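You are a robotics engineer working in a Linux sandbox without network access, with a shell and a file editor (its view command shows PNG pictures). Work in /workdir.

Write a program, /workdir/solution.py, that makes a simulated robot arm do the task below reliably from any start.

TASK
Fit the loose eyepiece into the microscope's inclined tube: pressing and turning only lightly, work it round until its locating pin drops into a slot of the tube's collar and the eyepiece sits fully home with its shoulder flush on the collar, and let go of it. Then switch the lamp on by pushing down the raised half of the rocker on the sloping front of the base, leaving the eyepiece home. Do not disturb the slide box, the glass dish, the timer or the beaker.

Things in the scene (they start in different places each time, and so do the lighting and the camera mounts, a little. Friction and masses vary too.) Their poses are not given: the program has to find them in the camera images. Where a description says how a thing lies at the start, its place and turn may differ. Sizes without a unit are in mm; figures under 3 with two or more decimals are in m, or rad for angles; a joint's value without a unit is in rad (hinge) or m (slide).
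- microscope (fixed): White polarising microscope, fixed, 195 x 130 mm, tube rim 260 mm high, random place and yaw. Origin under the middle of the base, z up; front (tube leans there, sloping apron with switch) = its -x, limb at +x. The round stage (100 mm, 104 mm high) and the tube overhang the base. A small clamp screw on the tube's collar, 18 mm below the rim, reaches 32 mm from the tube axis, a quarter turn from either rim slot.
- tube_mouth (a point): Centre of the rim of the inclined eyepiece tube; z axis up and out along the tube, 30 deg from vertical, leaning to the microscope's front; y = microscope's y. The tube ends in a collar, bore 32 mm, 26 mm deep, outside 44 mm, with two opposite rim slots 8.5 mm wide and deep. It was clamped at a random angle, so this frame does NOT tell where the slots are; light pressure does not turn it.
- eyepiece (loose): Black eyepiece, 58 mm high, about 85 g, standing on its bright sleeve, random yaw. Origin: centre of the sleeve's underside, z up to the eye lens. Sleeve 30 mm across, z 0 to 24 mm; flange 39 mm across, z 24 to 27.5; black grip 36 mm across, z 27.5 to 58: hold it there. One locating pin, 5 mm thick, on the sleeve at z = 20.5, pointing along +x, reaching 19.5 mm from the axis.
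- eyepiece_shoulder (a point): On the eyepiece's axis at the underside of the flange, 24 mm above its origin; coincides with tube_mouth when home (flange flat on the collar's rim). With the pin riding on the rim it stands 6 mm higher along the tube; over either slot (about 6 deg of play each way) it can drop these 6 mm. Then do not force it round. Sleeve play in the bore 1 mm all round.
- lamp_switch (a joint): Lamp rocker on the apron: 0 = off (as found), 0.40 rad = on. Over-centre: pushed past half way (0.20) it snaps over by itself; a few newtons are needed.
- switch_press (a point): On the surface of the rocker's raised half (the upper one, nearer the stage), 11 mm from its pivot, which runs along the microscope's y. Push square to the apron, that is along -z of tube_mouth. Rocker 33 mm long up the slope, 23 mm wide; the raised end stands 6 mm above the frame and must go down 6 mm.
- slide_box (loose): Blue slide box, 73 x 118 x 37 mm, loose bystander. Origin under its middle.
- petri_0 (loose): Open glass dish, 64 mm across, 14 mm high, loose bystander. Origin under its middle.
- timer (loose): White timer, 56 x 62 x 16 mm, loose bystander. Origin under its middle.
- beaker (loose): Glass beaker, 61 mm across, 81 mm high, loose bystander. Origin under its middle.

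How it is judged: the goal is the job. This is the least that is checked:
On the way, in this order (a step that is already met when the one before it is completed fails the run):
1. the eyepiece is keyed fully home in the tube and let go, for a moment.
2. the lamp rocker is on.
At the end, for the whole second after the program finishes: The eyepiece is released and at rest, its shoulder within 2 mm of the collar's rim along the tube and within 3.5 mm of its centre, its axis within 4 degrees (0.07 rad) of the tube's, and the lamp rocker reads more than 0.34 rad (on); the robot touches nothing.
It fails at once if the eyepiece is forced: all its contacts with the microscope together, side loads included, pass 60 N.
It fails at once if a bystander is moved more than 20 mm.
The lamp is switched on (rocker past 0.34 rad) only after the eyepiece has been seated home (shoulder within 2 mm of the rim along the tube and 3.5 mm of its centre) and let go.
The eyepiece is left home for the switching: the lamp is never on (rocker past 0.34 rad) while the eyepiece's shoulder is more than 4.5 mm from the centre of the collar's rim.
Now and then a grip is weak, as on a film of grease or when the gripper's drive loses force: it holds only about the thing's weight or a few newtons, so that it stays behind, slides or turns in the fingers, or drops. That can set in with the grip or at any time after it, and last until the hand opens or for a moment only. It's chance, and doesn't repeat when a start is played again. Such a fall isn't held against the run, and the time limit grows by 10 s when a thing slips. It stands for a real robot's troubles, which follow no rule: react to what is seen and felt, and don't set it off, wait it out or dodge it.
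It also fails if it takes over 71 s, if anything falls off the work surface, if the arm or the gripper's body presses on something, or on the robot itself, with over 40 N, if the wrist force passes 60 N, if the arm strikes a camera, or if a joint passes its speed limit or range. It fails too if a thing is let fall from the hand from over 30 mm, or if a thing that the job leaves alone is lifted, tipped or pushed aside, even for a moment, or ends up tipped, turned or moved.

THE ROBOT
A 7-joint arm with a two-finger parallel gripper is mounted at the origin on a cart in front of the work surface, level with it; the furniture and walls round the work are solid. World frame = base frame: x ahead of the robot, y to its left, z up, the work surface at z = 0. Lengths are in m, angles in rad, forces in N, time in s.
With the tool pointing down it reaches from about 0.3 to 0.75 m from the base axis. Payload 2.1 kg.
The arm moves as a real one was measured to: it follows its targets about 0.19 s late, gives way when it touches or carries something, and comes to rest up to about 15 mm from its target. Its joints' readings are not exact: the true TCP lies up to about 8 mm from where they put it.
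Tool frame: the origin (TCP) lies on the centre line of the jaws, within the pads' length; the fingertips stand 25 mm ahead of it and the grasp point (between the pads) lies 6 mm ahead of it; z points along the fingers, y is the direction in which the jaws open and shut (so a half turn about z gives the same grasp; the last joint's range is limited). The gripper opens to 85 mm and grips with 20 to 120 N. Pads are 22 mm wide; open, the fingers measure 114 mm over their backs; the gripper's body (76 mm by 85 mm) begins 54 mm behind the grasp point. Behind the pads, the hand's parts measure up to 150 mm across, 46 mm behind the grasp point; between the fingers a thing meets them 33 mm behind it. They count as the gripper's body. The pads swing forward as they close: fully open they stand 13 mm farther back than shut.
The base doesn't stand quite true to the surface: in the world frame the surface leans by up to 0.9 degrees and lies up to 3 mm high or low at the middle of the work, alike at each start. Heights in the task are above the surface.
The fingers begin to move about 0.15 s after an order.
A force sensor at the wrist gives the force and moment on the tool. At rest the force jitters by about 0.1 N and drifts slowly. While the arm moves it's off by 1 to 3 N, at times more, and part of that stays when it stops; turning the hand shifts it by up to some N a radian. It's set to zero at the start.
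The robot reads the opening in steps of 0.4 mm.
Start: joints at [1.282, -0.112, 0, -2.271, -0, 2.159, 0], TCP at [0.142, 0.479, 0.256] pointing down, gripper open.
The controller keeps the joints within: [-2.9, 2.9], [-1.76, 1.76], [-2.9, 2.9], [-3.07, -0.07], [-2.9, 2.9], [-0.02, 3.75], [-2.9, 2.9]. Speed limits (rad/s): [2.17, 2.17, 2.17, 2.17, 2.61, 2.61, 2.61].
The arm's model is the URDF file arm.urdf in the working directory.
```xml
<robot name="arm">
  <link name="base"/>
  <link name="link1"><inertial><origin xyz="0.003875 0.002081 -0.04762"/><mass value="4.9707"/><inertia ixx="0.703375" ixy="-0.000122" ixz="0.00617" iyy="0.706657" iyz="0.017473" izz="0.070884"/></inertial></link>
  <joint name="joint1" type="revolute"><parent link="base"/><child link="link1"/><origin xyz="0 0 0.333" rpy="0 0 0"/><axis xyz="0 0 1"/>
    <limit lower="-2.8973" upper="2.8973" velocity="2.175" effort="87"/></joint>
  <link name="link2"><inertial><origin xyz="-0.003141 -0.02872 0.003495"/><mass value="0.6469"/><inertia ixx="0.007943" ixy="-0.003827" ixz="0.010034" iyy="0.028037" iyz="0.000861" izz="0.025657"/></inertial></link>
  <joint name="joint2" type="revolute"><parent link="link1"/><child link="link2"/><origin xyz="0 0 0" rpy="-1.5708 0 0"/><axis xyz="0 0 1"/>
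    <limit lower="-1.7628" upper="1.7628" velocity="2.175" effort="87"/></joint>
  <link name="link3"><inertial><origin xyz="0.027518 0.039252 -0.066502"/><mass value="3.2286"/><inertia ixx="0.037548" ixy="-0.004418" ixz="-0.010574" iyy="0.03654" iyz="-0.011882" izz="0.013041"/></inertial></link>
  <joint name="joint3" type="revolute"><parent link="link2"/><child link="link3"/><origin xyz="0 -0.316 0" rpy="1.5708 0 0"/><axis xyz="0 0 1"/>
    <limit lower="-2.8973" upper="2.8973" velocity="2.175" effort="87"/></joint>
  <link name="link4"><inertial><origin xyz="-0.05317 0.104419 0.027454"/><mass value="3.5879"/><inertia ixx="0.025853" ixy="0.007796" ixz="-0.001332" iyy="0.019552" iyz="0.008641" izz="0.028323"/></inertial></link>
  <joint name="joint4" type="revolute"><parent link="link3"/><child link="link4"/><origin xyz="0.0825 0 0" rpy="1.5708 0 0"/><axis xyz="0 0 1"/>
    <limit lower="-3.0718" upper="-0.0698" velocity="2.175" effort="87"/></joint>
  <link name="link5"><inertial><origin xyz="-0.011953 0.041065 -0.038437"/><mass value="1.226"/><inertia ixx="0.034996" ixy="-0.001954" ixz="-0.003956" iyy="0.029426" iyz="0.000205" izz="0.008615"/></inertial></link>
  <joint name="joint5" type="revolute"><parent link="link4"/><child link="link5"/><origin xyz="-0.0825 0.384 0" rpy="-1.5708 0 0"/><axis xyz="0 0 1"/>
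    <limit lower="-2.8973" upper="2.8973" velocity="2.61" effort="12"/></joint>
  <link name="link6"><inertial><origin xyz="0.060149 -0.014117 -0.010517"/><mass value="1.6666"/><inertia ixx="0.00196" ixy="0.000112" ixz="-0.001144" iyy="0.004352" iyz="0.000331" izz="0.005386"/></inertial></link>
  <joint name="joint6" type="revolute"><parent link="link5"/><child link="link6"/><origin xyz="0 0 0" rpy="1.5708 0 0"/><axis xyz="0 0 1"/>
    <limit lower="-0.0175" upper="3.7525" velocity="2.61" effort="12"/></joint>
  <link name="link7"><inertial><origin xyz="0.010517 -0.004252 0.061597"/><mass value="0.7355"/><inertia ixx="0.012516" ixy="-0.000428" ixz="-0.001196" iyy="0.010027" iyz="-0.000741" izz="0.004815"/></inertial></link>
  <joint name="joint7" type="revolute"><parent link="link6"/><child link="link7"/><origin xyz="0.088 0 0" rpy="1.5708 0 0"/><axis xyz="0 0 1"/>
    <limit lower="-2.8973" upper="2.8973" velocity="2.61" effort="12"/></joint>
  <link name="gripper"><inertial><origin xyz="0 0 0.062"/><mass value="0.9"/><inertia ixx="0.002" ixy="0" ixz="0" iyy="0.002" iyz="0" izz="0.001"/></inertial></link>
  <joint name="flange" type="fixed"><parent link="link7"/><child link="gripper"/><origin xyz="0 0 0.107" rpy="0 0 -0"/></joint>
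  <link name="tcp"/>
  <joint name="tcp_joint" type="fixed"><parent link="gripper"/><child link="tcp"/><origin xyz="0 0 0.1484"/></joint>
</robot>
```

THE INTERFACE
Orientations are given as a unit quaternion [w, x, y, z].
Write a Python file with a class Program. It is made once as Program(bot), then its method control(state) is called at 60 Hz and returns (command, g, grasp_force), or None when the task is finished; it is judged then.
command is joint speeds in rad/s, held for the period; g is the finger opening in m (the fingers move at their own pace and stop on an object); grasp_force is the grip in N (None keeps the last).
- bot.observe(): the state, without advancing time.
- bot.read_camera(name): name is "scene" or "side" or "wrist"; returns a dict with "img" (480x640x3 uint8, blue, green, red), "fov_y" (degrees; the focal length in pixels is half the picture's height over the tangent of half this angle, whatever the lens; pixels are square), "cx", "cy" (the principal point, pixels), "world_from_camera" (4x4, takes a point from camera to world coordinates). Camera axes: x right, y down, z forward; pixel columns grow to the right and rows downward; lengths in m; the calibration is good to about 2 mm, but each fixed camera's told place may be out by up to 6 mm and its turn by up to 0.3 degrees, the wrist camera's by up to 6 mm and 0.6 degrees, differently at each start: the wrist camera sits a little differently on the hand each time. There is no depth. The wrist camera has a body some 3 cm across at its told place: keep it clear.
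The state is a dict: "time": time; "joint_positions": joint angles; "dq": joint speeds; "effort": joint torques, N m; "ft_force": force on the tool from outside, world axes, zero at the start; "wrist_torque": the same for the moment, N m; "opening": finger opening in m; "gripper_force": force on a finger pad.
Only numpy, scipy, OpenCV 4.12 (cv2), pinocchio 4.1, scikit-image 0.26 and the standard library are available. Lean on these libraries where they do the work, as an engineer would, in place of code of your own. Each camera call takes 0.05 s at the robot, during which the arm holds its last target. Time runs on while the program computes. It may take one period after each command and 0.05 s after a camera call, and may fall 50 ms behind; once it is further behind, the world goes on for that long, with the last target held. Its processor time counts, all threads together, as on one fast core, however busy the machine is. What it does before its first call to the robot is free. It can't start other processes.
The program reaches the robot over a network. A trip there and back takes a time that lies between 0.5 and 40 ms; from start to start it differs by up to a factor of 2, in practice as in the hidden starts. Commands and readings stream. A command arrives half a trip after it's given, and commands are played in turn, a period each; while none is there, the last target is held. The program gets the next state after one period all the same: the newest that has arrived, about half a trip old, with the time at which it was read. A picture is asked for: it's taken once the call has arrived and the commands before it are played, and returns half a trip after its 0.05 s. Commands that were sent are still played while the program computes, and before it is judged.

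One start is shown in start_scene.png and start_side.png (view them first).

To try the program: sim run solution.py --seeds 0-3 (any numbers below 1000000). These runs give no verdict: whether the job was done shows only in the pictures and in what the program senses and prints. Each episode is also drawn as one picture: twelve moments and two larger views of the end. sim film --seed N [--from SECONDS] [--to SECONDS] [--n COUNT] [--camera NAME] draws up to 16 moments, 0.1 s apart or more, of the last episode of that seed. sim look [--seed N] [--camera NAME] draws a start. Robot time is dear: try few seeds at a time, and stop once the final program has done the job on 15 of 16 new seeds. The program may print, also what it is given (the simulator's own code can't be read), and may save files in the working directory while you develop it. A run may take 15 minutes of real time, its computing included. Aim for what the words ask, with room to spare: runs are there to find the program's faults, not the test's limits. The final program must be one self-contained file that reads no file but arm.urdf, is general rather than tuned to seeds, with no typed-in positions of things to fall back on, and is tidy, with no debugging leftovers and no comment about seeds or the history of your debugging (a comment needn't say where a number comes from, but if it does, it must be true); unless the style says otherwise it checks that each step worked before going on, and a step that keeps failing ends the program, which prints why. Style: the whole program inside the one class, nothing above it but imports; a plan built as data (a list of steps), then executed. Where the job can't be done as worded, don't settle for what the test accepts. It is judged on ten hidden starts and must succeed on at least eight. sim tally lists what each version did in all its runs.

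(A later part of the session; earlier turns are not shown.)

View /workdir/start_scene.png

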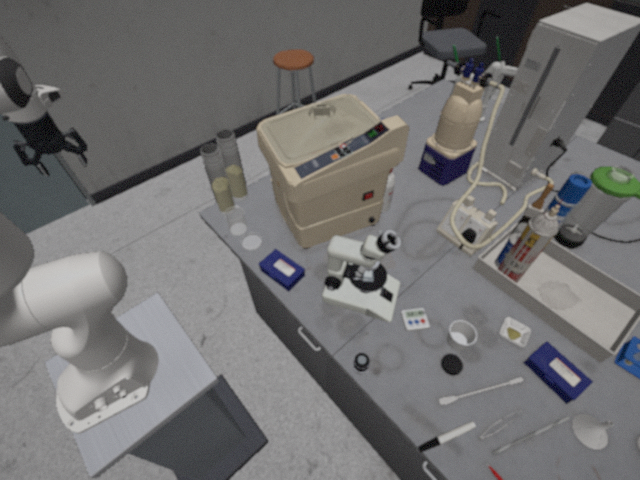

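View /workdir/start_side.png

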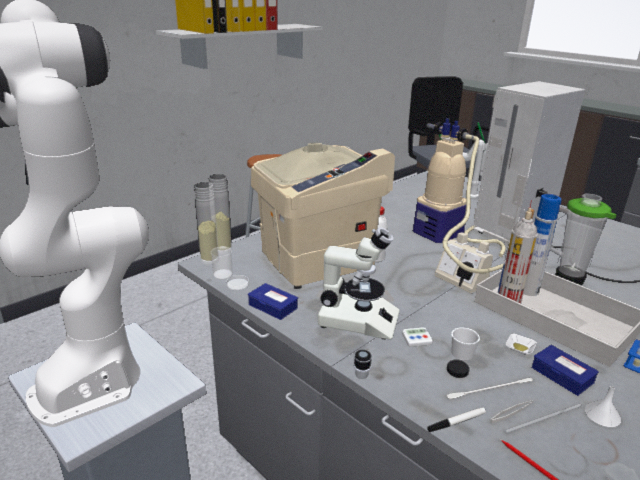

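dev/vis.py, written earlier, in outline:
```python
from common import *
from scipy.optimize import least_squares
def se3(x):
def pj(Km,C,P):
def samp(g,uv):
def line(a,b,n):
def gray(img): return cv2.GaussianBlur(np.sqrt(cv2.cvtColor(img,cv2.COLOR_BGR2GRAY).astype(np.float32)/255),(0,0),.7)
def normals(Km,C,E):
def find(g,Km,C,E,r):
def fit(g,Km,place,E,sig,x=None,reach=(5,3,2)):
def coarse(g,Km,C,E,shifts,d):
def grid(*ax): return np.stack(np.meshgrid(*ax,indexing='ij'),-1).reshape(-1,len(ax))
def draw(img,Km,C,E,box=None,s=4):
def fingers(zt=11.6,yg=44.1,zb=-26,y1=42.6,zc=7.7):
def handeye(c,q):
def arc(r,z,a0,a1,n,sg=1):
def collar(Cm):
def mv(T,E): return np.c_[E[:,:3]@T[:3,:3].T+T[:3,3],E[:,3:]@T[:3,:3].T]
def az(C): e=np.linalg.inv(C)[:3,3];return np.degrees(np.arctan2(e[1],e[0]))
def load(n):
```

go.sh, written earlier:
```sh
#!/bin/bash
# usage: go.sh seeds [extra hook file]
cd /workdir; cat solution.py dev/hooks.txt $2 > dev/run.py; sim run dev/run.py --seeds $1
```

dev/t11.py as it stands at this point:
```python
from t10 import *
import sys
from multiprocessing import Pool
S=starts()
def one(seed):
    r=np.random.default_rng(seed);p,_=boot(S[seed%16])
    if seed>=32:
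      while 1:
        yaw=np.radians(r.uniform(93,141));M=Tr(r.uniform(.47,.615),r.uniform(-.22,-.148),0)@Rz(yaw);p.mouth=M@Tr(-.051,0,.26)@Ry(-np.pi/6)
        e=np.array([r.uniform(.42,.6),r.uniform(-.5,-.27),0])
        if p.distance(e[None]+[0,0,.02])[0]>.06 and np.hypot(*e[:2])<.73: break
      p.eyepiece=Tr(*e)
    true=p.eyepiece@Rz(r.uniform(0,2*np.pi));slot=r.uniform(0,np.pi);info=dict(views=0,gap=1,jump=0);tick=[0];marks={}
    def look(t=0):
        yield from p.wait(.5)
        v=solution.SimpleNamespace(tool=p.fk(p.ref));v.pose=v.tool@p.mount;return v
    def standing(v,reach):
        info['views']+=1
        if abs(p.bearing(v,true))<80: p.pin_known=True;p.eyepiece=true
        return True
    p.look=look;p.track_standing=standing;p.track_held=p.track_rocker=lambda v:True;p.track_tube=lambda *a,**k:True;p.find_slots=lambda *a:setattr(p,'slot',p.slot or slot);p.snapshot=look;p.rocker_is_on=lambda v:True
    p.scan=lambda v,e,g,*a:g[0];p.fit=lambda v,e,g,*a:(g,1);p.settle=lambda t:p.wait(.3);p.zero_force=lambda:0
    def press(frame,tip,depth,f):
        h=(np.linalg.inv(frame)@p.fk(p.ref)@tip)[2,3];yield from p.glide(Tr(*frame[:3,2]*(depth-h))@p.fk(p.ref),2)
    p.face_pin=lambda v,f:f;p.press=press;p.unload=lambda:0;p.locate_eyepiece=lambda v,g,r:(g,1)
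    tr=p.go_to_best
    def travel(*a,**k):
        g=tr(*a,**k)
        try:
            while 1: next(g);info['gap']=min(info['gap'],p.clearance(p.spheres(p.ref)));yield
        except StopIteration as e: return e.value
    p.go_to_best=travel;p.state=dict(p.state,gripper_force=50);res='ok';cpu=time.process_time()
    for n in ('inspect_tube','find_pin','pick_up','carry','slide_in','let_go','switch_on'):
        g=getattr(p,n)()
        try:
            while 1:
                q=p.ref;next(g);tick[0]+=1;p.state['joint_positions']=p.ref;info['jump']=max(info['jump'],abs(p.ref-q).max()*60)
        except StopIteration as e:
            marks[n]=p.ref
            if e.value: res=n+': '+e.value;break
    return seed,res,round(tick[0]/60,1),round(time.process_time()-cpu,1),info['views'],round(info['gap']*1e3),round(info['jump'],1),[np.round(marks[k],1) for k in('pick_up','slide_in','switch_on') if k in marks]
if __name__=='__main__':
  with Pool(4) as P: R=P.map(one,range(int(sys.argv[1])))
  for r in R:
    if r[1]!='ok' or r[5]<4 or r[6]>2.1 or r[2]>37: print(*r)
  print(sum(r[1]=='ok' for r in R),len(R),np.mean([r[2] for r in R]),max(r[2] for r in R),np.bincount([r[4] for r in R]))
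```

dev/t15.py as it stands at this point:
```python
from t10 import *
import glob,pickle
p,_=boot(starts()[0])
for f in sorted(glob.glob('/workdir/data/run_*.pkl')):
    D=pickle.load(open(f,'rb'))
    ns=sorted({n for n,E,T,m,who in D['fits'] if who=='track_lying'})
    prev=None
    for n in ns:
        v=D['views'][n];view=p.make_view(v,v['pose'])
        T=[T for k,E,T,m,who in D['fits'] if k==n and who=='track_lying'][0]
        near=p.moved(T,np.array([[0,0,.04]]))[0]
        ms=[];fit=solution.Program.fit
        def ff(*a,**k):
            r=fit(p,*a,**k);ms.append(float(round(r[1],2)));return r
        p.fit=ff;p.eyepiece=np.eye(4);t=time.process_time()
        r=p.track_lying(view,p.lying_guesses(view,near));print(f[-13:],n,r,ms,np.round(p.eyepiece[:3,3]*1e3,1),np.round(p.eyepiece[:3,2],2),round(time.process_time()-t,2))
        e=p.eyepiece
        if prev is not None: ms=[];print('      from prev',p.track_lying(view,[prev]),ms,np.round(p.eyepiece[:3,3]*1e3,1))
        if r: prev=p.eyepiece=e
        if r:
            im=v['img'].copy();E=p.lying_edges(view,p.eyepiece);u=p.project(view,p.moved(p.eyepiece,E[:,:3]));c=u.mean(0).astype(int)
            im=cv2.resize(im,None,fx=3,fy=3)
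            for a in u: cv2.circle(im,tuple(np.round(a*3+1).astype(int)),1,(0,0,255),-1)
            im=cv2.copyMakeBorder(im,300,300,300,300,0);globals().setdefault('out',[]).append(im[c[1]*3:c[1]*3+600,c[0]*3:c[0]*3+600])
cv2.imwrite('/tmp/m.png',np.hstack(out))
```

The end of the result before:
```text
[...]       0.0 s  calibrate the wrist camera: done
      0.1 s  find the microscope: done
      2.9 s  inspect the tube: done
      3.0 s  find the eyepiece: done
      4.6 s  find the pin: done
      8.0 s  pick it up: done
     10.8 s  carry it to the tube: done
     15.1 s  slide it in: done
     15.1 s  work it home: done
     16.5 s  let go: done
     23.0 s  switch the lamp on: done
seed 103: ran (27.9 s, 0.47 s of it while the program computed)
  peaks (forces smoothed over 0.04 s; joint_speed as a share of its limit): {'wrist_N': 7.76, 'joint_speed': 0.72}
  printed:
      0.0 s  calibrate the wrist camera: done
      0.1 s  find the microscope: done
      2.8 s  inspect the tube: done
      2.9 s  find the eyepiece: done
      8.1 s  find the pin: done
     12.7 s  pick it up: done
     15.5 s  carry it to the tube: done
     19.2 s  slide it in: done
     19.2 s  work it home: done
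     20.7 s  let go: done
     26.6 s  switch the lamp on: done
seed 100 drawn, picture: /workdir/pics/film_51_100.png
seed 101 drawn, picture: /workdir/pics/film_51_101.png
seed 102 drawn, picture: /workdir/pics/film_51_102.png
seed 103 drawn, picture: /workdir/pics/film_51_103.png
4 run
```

```bash
cd /workdir; sim run solution.py --seeds 104-109 | grep -v -e ': done' -e printed -e drawn; cat > dev/ends.py <<'E'
import cv2,glob,sys,numpy as np
out=[]
for s in sys.argv[1:]:
    f=sorted(glob.glob(f'/workdir/pics/film_*_{s}.png'))[-1];im=cv2.imread(f)[675:]
    side=cv2.resize(im[120:345,780:1080],(600,450));im=np.hstack([im[:,:600],side]);cv2.putText(im,s,(10,440),0,1.2,(0,0,255),3);out.append(im)
cv2.imwrite('/tmp/e.png',np.vstack([np.hstack(out[i:i+2]) for i in range(0,len(out),2)]))
E
python3 dev/ends.py 100 101 102 103 104 105 106 107
```

View /tmp/e.png

View /workdir/pics/film_51_101.png

```text
seed 104: ran (19.01 s, 0.43 s of it while the program computed)
  peaks (forces smoothed over 0.04 s; joint_speed as a share of its limit): {'wrist_N': 12.16, 'joint_speed': 0.7}
      8.2 s  find the pin: the arm met something in its way
     13.0 s  find the pin: the arm met something in its way
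     17.7 s  find the pin: the arm met something in its way
    Giving up, cannot find the pin: the arm met something in its way
seed 105: ran (27.14 s, 0.38 s of it while the program computed)
  peaks (forces smoothed over 0.04 s; joint_speed as a share of its limit): {'wrist_N': 7.4, 'joint_speed': 0.72}
seed 106: ran (27.1 s, 0.42 s of it while the program computed)
  peaks (forces smoothed over 0.04 s; joint_speed as a share of its limit): {'wrist_N': 7.63, 'joint_speed': 0.72}
seed 107: ran (24.15 s, 0.27 s of it while the program computed)
  peaks (forces smoothed over 0.04 s; joint_speed as a share of its limit): {'wrist_N': 8.08, 'joint_speed': 0.71}
seed 108: ran (22.0 s, 0.38 s of it while the program computed)
  peaks (forces smoothed over 0.04 s; joint_speed as a share of its limit): {'wrist_N': 7.42, 'joint_speed': 0.71}
seed 109: ran (22.67 s, 0.31 s of it while the program computed)
  peaks (forces smoothed over 0.04 s; joint_speed as a share of its limit): {'wrist_N': 7.45, 'joint_speed': 0.71}
6 run
```

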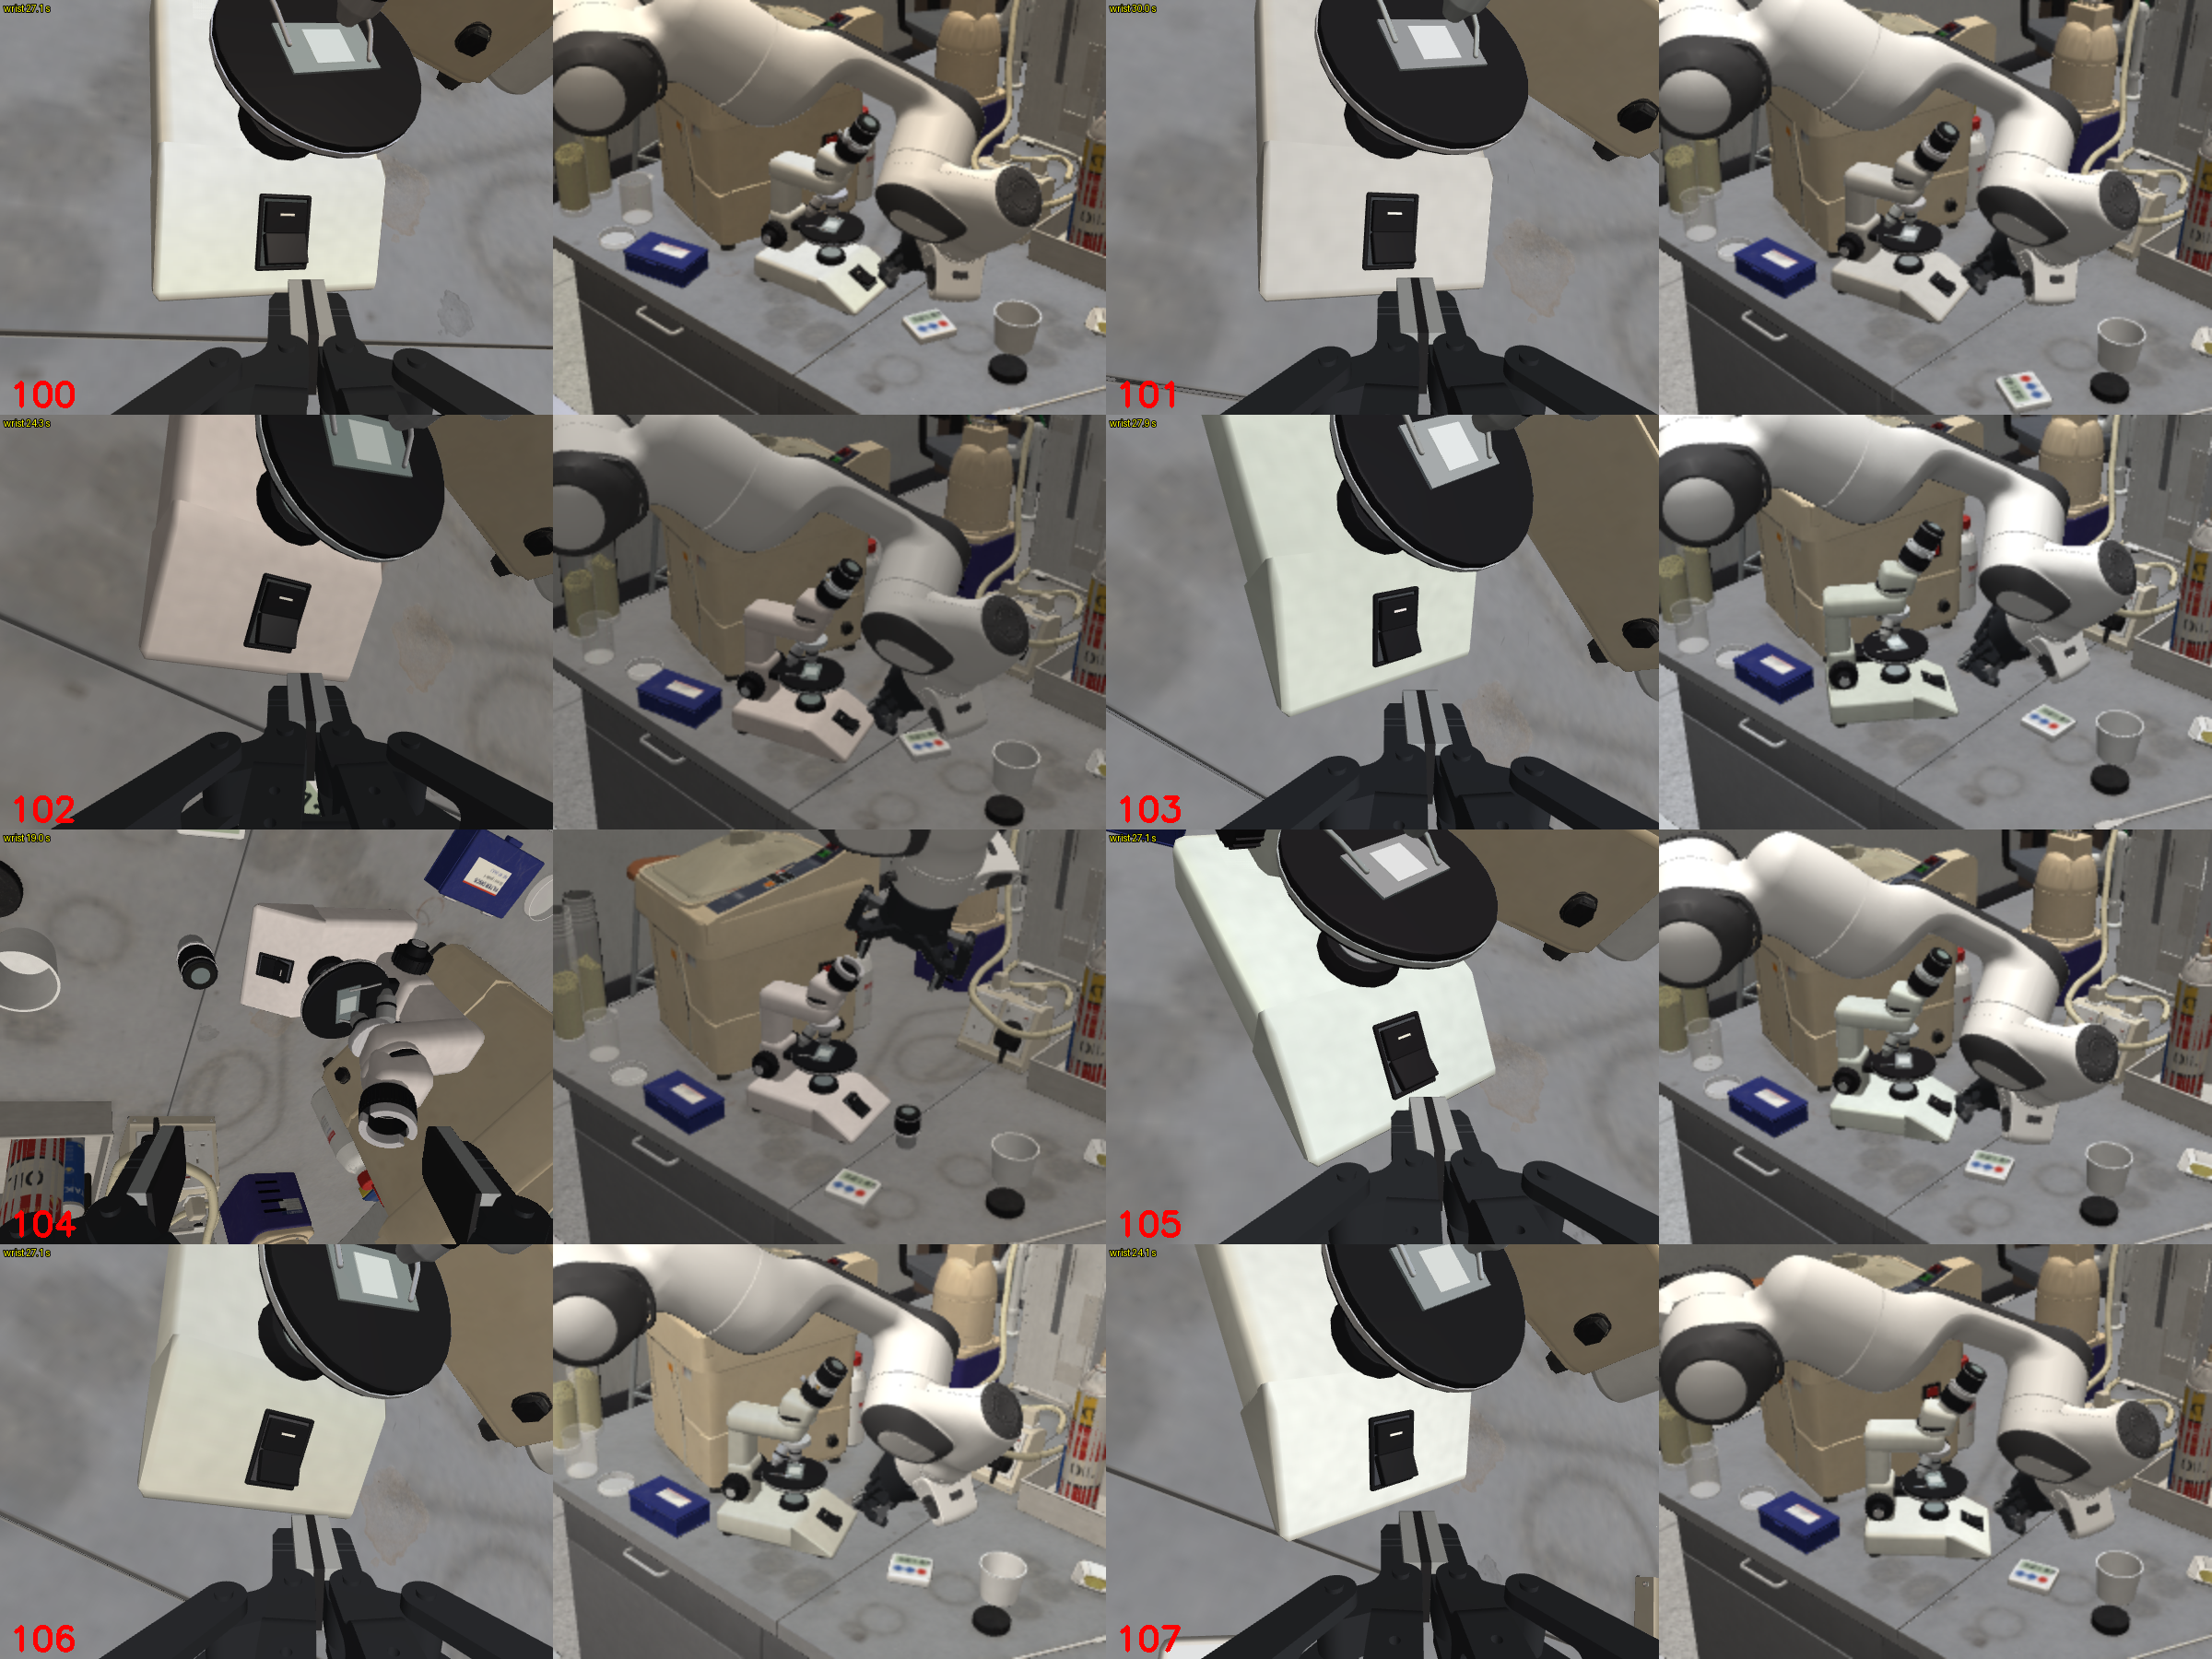

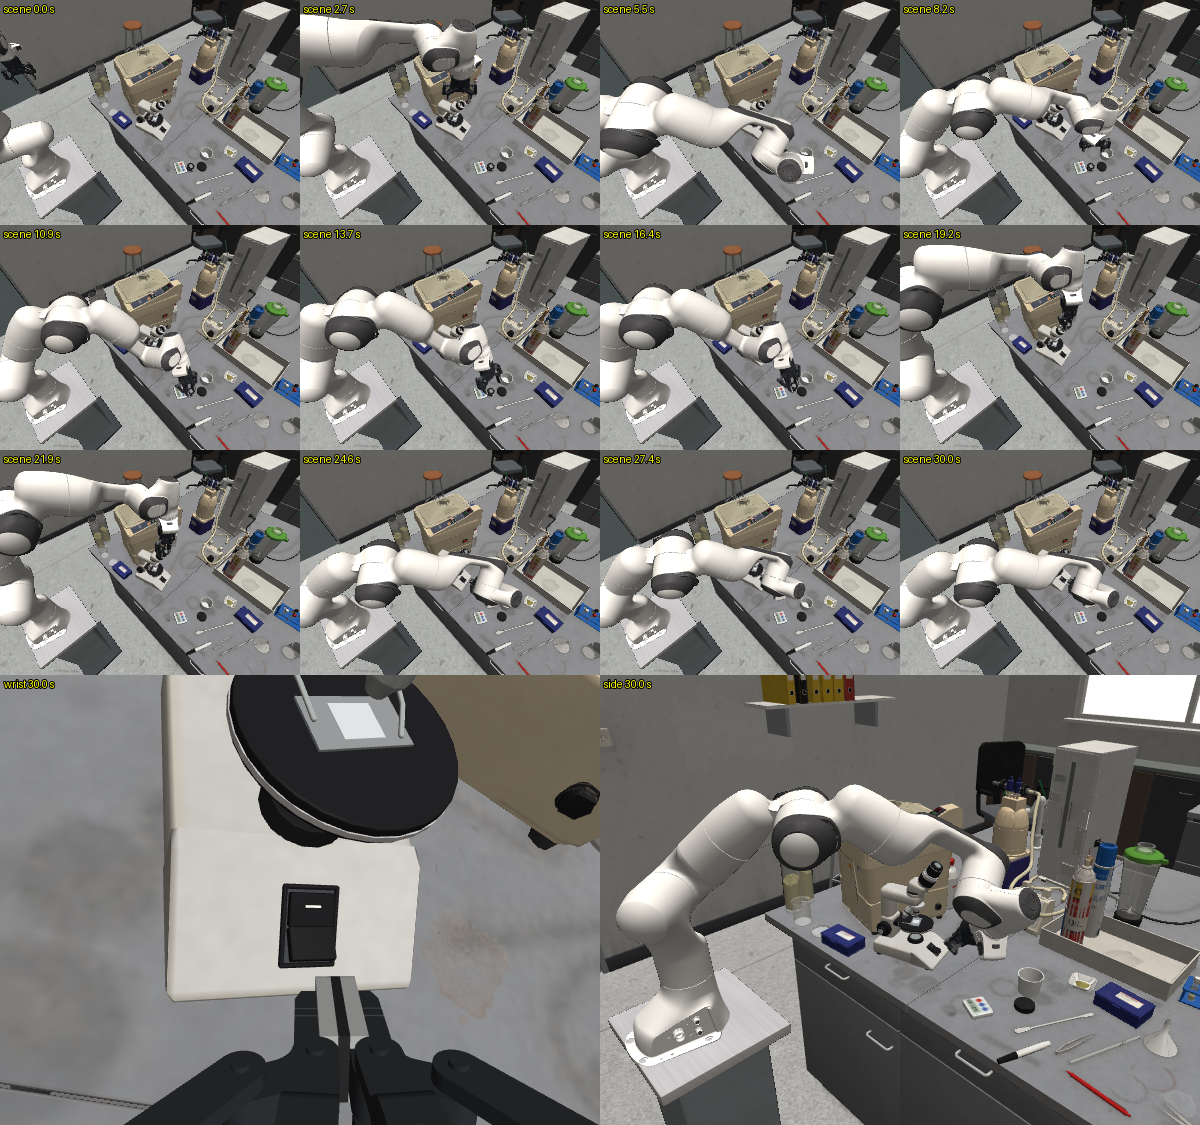

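```bash
cd /workdir; sim film --seed 104 --from 3 --to 8.5 --n 16 --camera side;  sim film --seed 104 --from 3 --to 8.5 --n 16 --camera scene
```

```text
picture: /workdir/pics/part_5_104.png
picture: /workdir/pics/part_6_104.png
```

View /workdir/pics/part_5_104.png

View /workdir/pics/part_6_104.png

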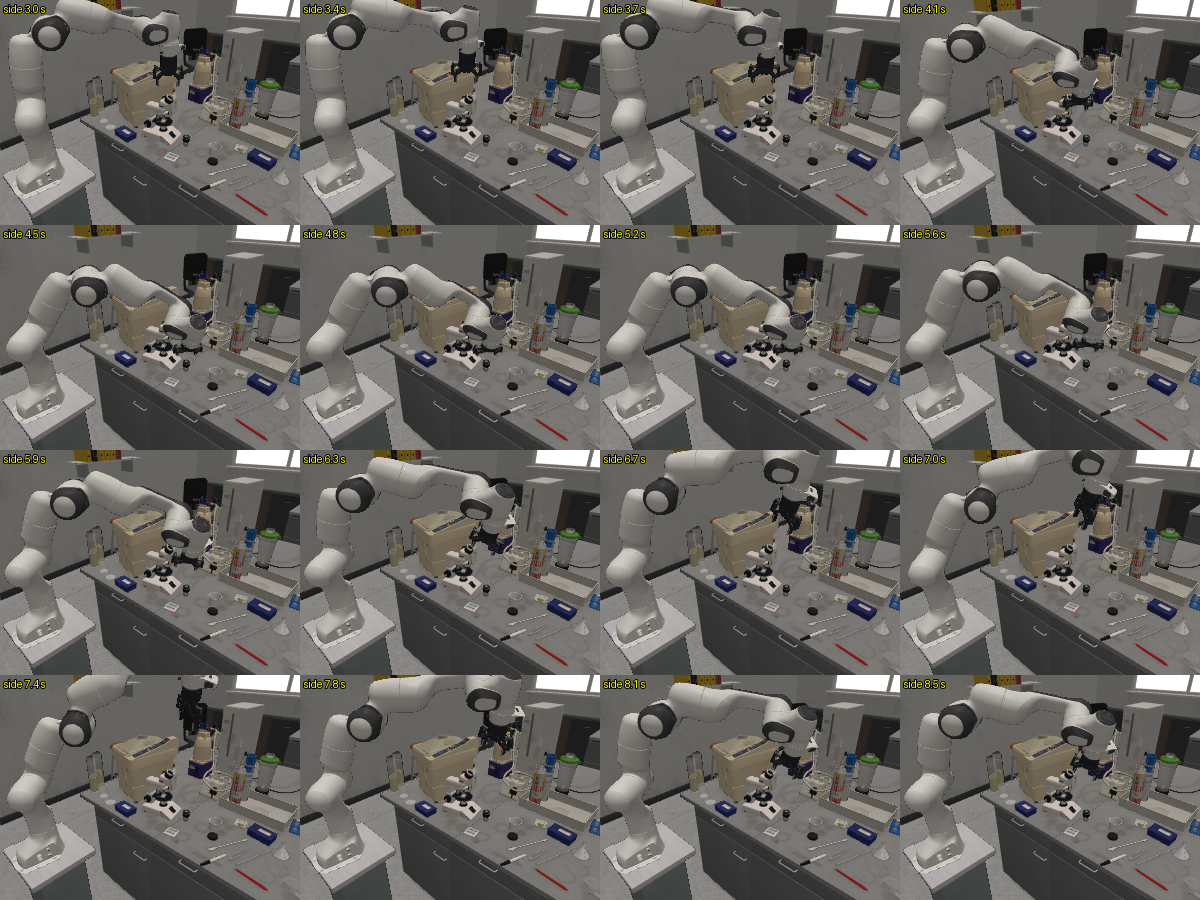

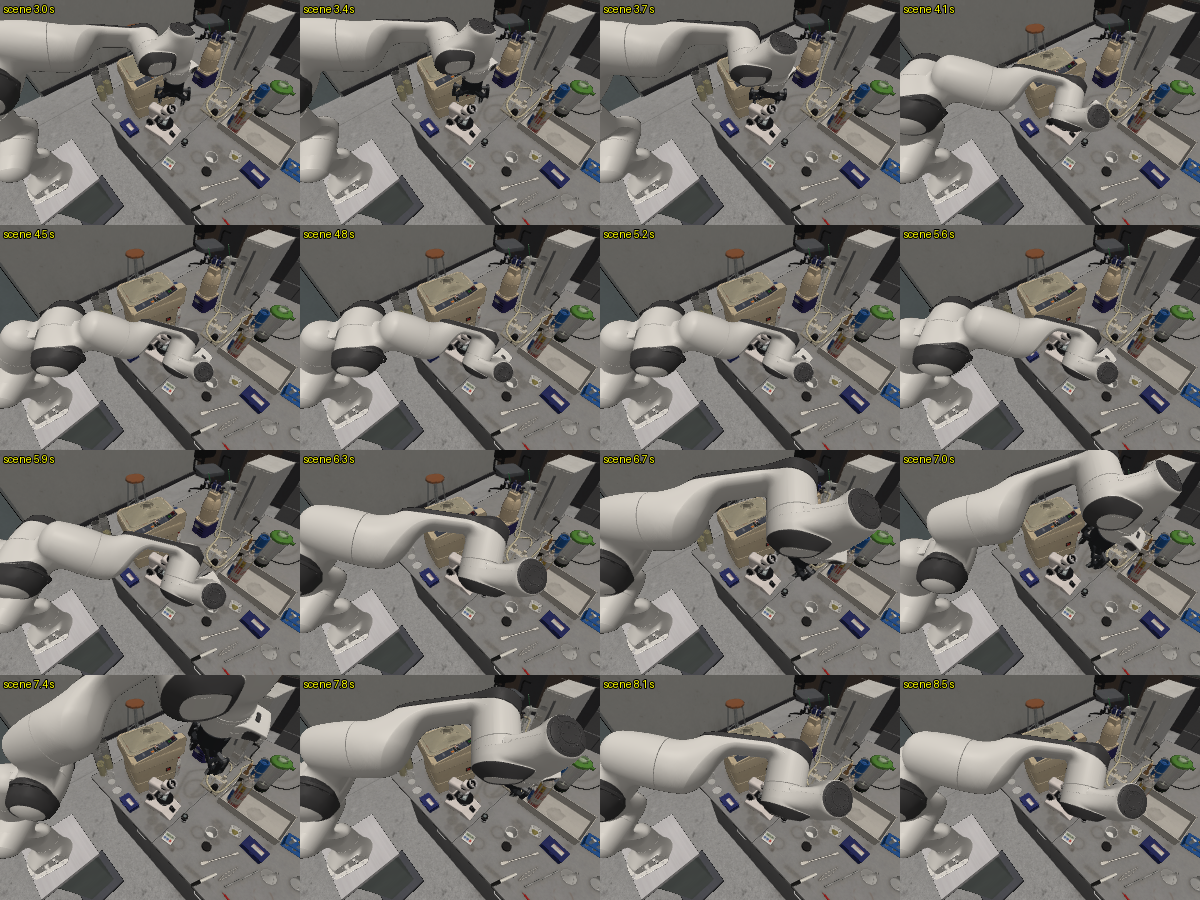

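```bash
cd /workdir; dev/go.sh 104 | tee /tmp/o.txt; id=$(grep -o 'log [0-9]*' /tmp/o.txt | cut -d' ' -f2); cd dev; python3 - <<E
from vis import *
D=pickle.load(open('/workdir/data/run_$id.pkl','rb'));L=D['log']
for i in range(6,len(L),4):
    l=L[i]
    if 5.0<l['time']<7.8:
        T=fk(l['joint_positions']);R=fk(L[i-6]['ref']);print('%.2f'%l['time'],np.round(T[:3,3]*1e3),np.round((R-T)[:3,3]*1e3),'ref',np.round(l['ref'],2),'v',np.round((l['ref']-L[i-1]['ref'])*60,1),'e',np.round(L[i-6]['ref']-l['joint_positions'],2),np.round(l['F']))
E
```

```text
seed 104: ran (19.17 s, 0.6 s of it while the program computed)
  peaks (forces smoothed over 0.04 s; joint_speed as a share of its limit): {'wrist_N': 12.17, 'joint_speed': 0.7}
  printed:
      0.0 s  calibrate the wrist camera: done
      0.1 s  find the microscope: done
          2.8 tube True [-7.83 -4.67  2.52] [ 0.81  0.34 -0.83] m 0.88
          2.8 slots 158.5 peak 0.82 second 0.14 -> -21.5
      2.8 s  inspect the tube: done
      2.9 s  find the eyepiece: done
      8.3 s  find the pin: the arm met something in its way
     13.1 s  find the pin: the arm met something in its way
     17.9 s  find the pin: the arm met something in its way
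    Giving up, cannot find the pin: the arm met something in its way
    gripF [] Fmax 15.9
    log 751755163
seed 104 drawn, picture: /workdir/pics/film_58_104.png
1 run
5.06 [ 605. -342.  110.] [ 1. -0.  1.] ref [-0.8   0.64  0.15 -1.69  0.69  2.26 -1.93] v [-0. -0. -0. -0. -0. -0.  0.] e [-0.  0.  0.  0.  0. -0.  0.] [0. 0. 0.]
5.12 [ 605. -342.  110.] [ 0. -0.  1.] ref [-0.8   0.64  0.15 -1.69  0.69  2.26 -1.93] v [-0.  -0.1 -0.  -0.  -0.  -0.   0.1] e [-0. -0.  0.  0.  0. -0.  0.] [0. 0. 0.]
5.19 [ 605. -342.  111.] [-0. -0.  1.] ref [-0.8   0.63  0.15 -1.69  0.69  2.25 -1.92] v [-0.  -0.1 -0.  -0.  -0.  -0.1  0.1] e [-0. -0.  0.  0. -0. -0.  0.] [ 0.  1. -0.]
5.26 [ 605. -343.  112.] [-1. -0.  1.] ref [-0.8   0.62  0.15 -1.69  0.69  2.25 -1.91] v [-0.  -0.1 -0.  -0.  -0.  -0.1  0.1] e [-0. -0. -0. -0. -0. -0.  0.] [ 0.  1. -1.]
5.33 [ 603. -344.  115.] [-1. -0.  1.] ref [-0.8   0.61  0.15 -1.69  0.68  2.24 -1.9 ] v [-0.  -0.2 -0.  -0.  -0.1 -0.2  0.2] e [-0. -0. -0. -0. -0. -0.  0.] [-0. -0. -1.]
5.39 [ 601. -345.  119.] [-1. -0.  1.] ref [-0.81  0.6   0.14 -1.7   0.68  2.23 -1.89] v [-0.1 -0.2 -0.1 -0.1 -0.1 -0.2  0.2] e [-0. -0. -0. -0. -0. -0.  0.] [ 1.  0. -1.]
5.46 [ 598. -347.  124.] [-1.  0.  1.] ref [-0.81  0.59  0.14 -1.7   0.67  2.21 -1.87] v [-0.1 -0.3 -0.1 -0.1 -0.1 -0.2  0.3] e [-0. -0.  0. -0. -0. -0.  0.] [ 1.  1. -1.]
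5.53 [ 595. -350.  131.] [-1.  0.  1.] ref [-0.82  0.57  0.13 -1.7   0.67  2.19 -1.84] v [-0.1 -0.3 -0.1 -0.1 -0.1 -0.3  0.4] e [-0. -0.  0. -0. -0. -0.  0.] [ 0.  1. -2.]
5.59 [ 590. -353.  140.] [-1.  1.  1.] ref [-0.82  0.55  0.13 -1.71  0.66  2.17 -1.82] v [-0.1 -0.3 -0.1 -0.1 -0.1 -0.4  0.4] e [ 0. -0.  0. -0. -0. -0.  0.] [ 1.  1. -1.]
5.66 [ 584. -356.  149.] [-1.  1.  1.] ref [-0.83  0.52  0.12 -1.71  0.65  2.14 -1.78] v [-0.1 -0.4 -0.1 -0.  -0.2 -0.4  0.5] e [ 0. -0.  0. -0. -0. -0.  0.] [ 0. -1. -1.]
5.72 [ 578. -359.  161.] [-1.  1.  0.] ref [-0.84  0.5   0.12 -1.71  0.64  2.11 -1.75] v [-0.1 -0.4 -0.1 -0.  -0.2 -0.5  0.6] e [ 0. -0.  0. -0. -0. -0.  0.] [-0.  0. -1.]
5.79 [ 571. -363.  173.] [-1.  1.  0.] ref [-0.85  0.47  0.11 -1.71  0.62  2.08 -1.7 ] v [-0.1 -0.4 -0.1  0.  -0.2 -0.5  0.7] e [ 0. -0.  0. -0. -0. -0.  0.] [ 1.  1. -1.]
5.86 [ 564. -366.  187.] [-1.  1.  0.] ref [-0.85  0.44  0.1  -1.71  0.61  2.04 -1.66] v [-0.1 -0.4 -0.1  0.1 -0.2 -0.6  0.7] e [ 0. -0.  0. -0. -0. -0.  0.] [ 1.  2. -0.]
5.92 [ 556. -369.  202.] [-1.  1.  0.] ref [-0.86  0.42  0.09 -1.71  0.59  2.   -1.6 ] v [-0.1 -0.4 -0.1  0.1 -0.2 -0.6  0.8] e [ 0. -0.  0. -0. -0. -0.  0.] [1. 1. 0.]
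5.99 [ 547. -372.  219.] [-0.  1.  0.] ref [-0.87  0.39  0.08 -1.7   0.58  1.96 -1.54] v [-0.1 -0.4 -0.1  0.2 -0.2 -0.7  0.9] e [ 0. -0.  0. -0. -0. -0.  0.] [ 0.  0. -1.]
6.06 [ 539. -375.  236.] [-0.  1.  0.] ref [-0.87  0.37  0.07 -1.68  0.56  1.91 -1.48] v [-0.1 -0.3 -0.1  0.3 -0.3 -0.7  1. ] e [ 0. -0.  0. -0. -0. -0.  0.] [ 1.  0. -1.]
6.12 [ 531. -378.  254.] [-0.  1. -0.] ref [-0.87  0.35  0.07 -1.66  0.54  1.86 -1.41] v [-0.  -0.3 -0.1  0.4 -0.3 -0.8  1.1] e [ 0. -0.  0. -0. -0. -0.  0.] [ 0. -2. -1.]
6.19 [ 523. -380.  273.] [-0.  1. -0.] ref [-0.87  0.33  0.06 -1.63  0.53  1.81 -1.34] v [-0.  -0.2 -0.1  0.5 -0.3 -0.8  1.1] e [ 0. -0. -0. -0. -0. -0. -0.] [-1. -0. -0.]
6.26 [ 516. -381.  292.] [-0.  1. -0.] ref [-0.87  0.32  0.05 -1.6   0.51  1.76 -1.26] v [ 0.  -0.2 -0.1  0.6 -0.3 -0.8  1.2] e [ 0. -0. -0. -0. -0. -0. -0.] [-1.  0. -1.]
6.33 [ 509. -382.  312.] [-0.  1. -0.] ref [-0.87  0.31  0.04 -1.55  0.49  1.7  -1.18] v [ 0.1 -0.1 -0.1  0.7 -0.3 -0.9  1.3] e [ 0.  0. -0. -0. -0. -0. -0.] [ 1. -1. -0.]
6.39 [ 504. -383.  331.] [-0.  1. -0.] ref [-0.87  0.3   0.03 -1.5   0.47  1.64 -1.09] v [ 0.1 -0.  -0.1  0.8 -0.3 -0.9  1.4] e [ 0.  0. -0.  0. -0. -0. -0.] [ 1. -1.  1.]
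6.46 [ 499. -382.  351.] [-0.  1. -0.] ref [-0.86  0.31  0.03 -1.45  0.45  1.58 -1.  ] v [ 0.1  0.1 -0.1  0.9 -0.3 -0.9  1.4] e [ 0.  0. -0.  0. -0. -0. -0.] [-1. -1.  0.]
6.53 [ 496. -382.  370.] [-0.  0. -0.] ref [-0.85  0.32  0.02 -1.38  0.43  1.53 -0.9 ] v [ 0.2  0.2 -0.1  1.  -0.3 -0.9  1.5] e [ 0.  0. -0.  0. -0. -0. -0.] [-1. -0.  1.]
6.59 [ 495. -380.  388.] [-0.  0. -0.] ref [-0.84  0.33  0.02 -1.31  0.41  1.47 -0.8 ] v [ 0.2  0.3 -0.1  1.1 -0.3 -0.9  1.5] e [ 0.  0. -0.  0. -0. -0. -0.] [ 0. -2.  2.]
6.66 [ 495. -378.  406.] [-0.  0. -0.] ref [-0.82  0.36  0.01 -1.23  0.39  1.41 -0.69] v [ 0.3  0.4 -0.1  1.2 -0.3 -0.8  1.6] e [ 0.    0.   -0.    0.   -0.   -0.01 -0.  ] [-1.  0.  0.]
6.72 [ 496. -376.  422.] [-0.  0. -0.] ref [-0.8   0.38  0.01 -1.15  0.37  1.36 -0.59] v [ 0.3  0.5 -0.   1.3 -0.3 -0.8  1.6] e [ 0.    0.   -0.    0.01 -0.   -0.01 -0.  ] [1. 2. 0.]
6.79 [ 499. -372.  437.] [ 0. -0. -0.] ref [-0.78  0.42  0.01 -1.06  0.35  1.3  -0.48] v [ 0.3  0.5 -0.   1.3 -0.3 -0.8  1.7] e [ 0.    0.   -0.    0.01 -0.   -0.01 -0.  ] [ 1. -0.  1.]
6.86 [ 504. -367.  448.] [ 1. -1.  1.] ref [-0.76  0.46  0.01 -0.97  0.33  1.25 -0.37] v [ 0.4  0.6 -0.   1.4 -0.3 -0.7  1.7] e [ 0.    0.01 -0.    0.01 -0.   -0.   -0.  ] [-0. -0.  3.]
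6.92 [ 508. -361.  453.] [ 3. -2.  6.] ref [-0.73  0.5   0.01 -0.88  0.31  1.21 -0.25] v [ 0.4  0.7 -0.   1.4 -0.3 -0.7  1.7] e [ 0.    0.01 -0.    0.02 -0.   -0.   -0.  ] [ 1. -0.  3.]
6.99 [ 515. -353.  453.] [ 4. -4. 14.] ref [-0.7   0.55  0.01 -0.79  0.29  1.17 -0.14] v [ 0.4  0.7  0.   1.4 -0.3 -0.6  1.7] e [ 0.    0.   -0.    0.04 -0.    0.   -0.  ] [-1. -1.  2.]
7.06 [ 522. -345.  447.] [ 6. -5. 25.] ref [-0.67  0.6   0.01 -0.7   0.28  1.13 -0.02] v [ 0.4  0.8  0.   1.3 -0.3 -0.5  1.7] e [ 0.    0.   -0.    0.07  0.    0.   -0.  ] [-2. -2.  2.]
7.12 [ 532. -336.  437.] [ 7. -5. 37.] ref [-0.71  0.54  0.01 -0.88  0.3   1.18 -0.16] v [-0.  -0.   0.  -0.   0.   0.  -0.1] e [ 0.   -0.   -0.    0.09  0.   -0.   -0.  ] [ 0. -0.  1.]
7.19 [ 544. -329.  427.] [-19. -14.  18.] ref [-0.71  0.53  0.01 -0.89  0.3   1.18 -0.17] v [-0.  -0.   0.  -0.1  0.   0.1 -0.2] e [-0.05 -0.09  0.   -0.11  0.03  0.05 -0.19] [ 2.  6. -9.]
7.26 [ 566. -337.  434.] [-41.  -6.  11.] ref [-0.72  0.53  0.01 -0.91  0.3   1.19 -0.2 ] v [-0.1 -0.1  0.  -0.3  0.1  0.2 -0.4] e [-0.06 -0.13  0.   -0.19  0.02  0.01 -0.22] [  6.   3. -10.]
7.33 [ 576. -355.  464.] [-51.  11. -21.] ref [-0.72  0.52  0.01 -0.93  0.31  1.22 -0.24] v [-0.1 -0.2  0.  -0.5  0.1  0.4 -0.7] e [-0.04 -0.13  0.   -0.25  0.01 -0.04 -0.19] [ 8. -2. -5.]
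7.39 [ 562. -366.  506.] [-37.  20. -66.] ref [-0.73  0.51  0.01 -0.97  0.32  1.25 -0.3 ] v [-0.2 -0.2  0.  -0.6  0.2  0.5 -1. ] e [-0.02 -0.08  0.   -0.29  0.   -0.03 -0.12] [-0. -1.  1.]
7.46 [ 543. -370.  539.] [ -17.   22. -103.] ref [-0.74  0.49  0.01 -1.02  0.34  1.29 -0.37] v [-0.2 -0.3  0.  -0.8  0.2  0.6 -1.2] e [ 0.01 -0.03  0.   -0.29 -0.    0.   -0.05] [-3. -0. 10.]
7.53 [ 529. -372.  552.] [  -2.   21. -123.] ref [-0.76  0.47  0.02 -1.08  0.35  1.33 -0.46] v [-0.2 -0.3  0.1 -0.9  0.3  0.7 -1.4] e [ 0.02  0.02  0.   -0.27 -0.01  0.02 -0.02] [-4.  1.  8.]
7.59 [ 527. -375.  546.] [  -0.   20. -124.] ref [-0.77  0.45  0.02 -1.15  0.37  1.38 -0.56] v [-0.2 -0.3  0.1 -1.   0.3  0.8 -1.5] e [ 0.02  0.03  0.   -0.25 -0.01  0.03 -0.  ] [-3.  1.  7.]
7.66 [ 533. -380.  524.] [  -6.   21. -112.] ref [-0.79  0.43  0.02 -1.22  0.39  1.44 -0.67] v [-0.3 -0.4  0.1 -1.   0.3  0.8 -1.6] e [ 0.01  0.03  0.   -0.22 -0.    0.02  0.  ] [ 0. -1.  1.]
7.72 [ 541. -386.  498.] [-16.  22. -97.] ref [-0.81  0.4   0.03 -1.29  0.41  1.5  -0.77] v [-0.2 -0.3  0.1 -1.   0.3  0.8 -1.6] e [ 0.01  0.01  0.   -0.21 -0.    0.    0.01] [ 2. -0. -1.]
7.79 [ 546. -391.  473.] [-23.  24. -82.] ref [-0.82  0.38  0.03 -1.35  0.43  1.55 -0.87] v [-0.2 -0.3  0.1 -1.   0.3  0.8 -1.5] e [-0.   -0.01  0.   -0.19  0.   -0.01  0.01] [ 2.  1. -2.]
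```

```bash
cd /workdir/dev; python3 - <<'E'
s=open('t11.py').read()
s=s.replace("info=dict(views=0,gap=1,jump=0)","info=dict(views=0,gap=1,jump=0,el=-9,far=0,low=9)")
s=s.replace("info['jump']=max(","info['el']=max(info['el'],p.ref[3]+.2*max(0,(p.ref-q)[3]*60));T=p.fk(p.ref);info['far']=max(info['far'],np.hypot(*T[:2,3]));info['jump']=max(")
s=s.replace("if k in marks]","if k in marks],info['el'],info['far']")
s=s.replace("if r[1]!='ok' or","if r[1]!='ok' or r[8]>-.6 or")
s+="  print('elbow lead',np.percentile([r[8] for r in R],[50,80,90,95,99,100]).round(2),'far',np.percentile([r[9] for r in R],[50,90,99,100]).round(2))\n"
open('t11.py','w').write(s)
E
OPENBLAS_NUM_THREADS=1 python3 t11.py 300 | cut -c1-60 | tail -20;  OPENBLAS_NUM_THREADS=1 python3 - <<'E'
from vis import *
# lag against elbow lead in all logged runs
import os
rows=[]
for f in sorted(glob.glob('/workdir/data/run_*.pkl'),key=os.path.getmtime)[-30:]:
    L=pickle.load(open(f,'rb'))['log']
    if f.endswith('751755163.pkl'): L=[l for l in L if l['time']<7.07]
    for i in range(7,len(L),3):
        if L[i]['touch']: continue
        lag=np.linalg.norm((fk(L[i]['joint_positions'])-fk(L[i-6]['ref']))[:3,3]);rows.append((L[i-6]['target'][3],L[i-6]['ref'][3],lag))
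R=np.array(rows)
for a in np.arange(-1.6,-.3,.1):
    m=(R[:,0]>a)&(R[:,0]<a+.1)
    if m.any(): print('%.1f'%a,m.sum(),np.round(np.percentile(R[m,2],[50,95,100])*1e3,1))
E
```

```text
82 find_pin: the pin does not show 13.4 0.3 4 8 1.9 [] -1.12
299 300 27.652 36.9 [  0   0 129 131  33   7]
elbow lead [-1.24 -1.1  -1.02 -0.97 -0.85 -0.81] far [0.69 0
-1.6 1423 [ 1.3  8.5 12.8]
-1.5 1056 [ 1.1  5.1 11.7]
-1.4 802 [1.1 2.9 7.7]
-1.3 442 [1.1 3.7 6.7]
-1.2 196 [1.1 2.9 3.9]
-1.1 21 [1.1 1.9 2. ]
-1.0 2 [0.4 0.4 0.4]
-0.9 1 [1.2 1.2 1.2]
-0.8 1 [4.1 4.1 4.1]
-0.7 1 [8.9 8.9 8.9]
-0.6 2 [19.2 22.7 23.1]
```

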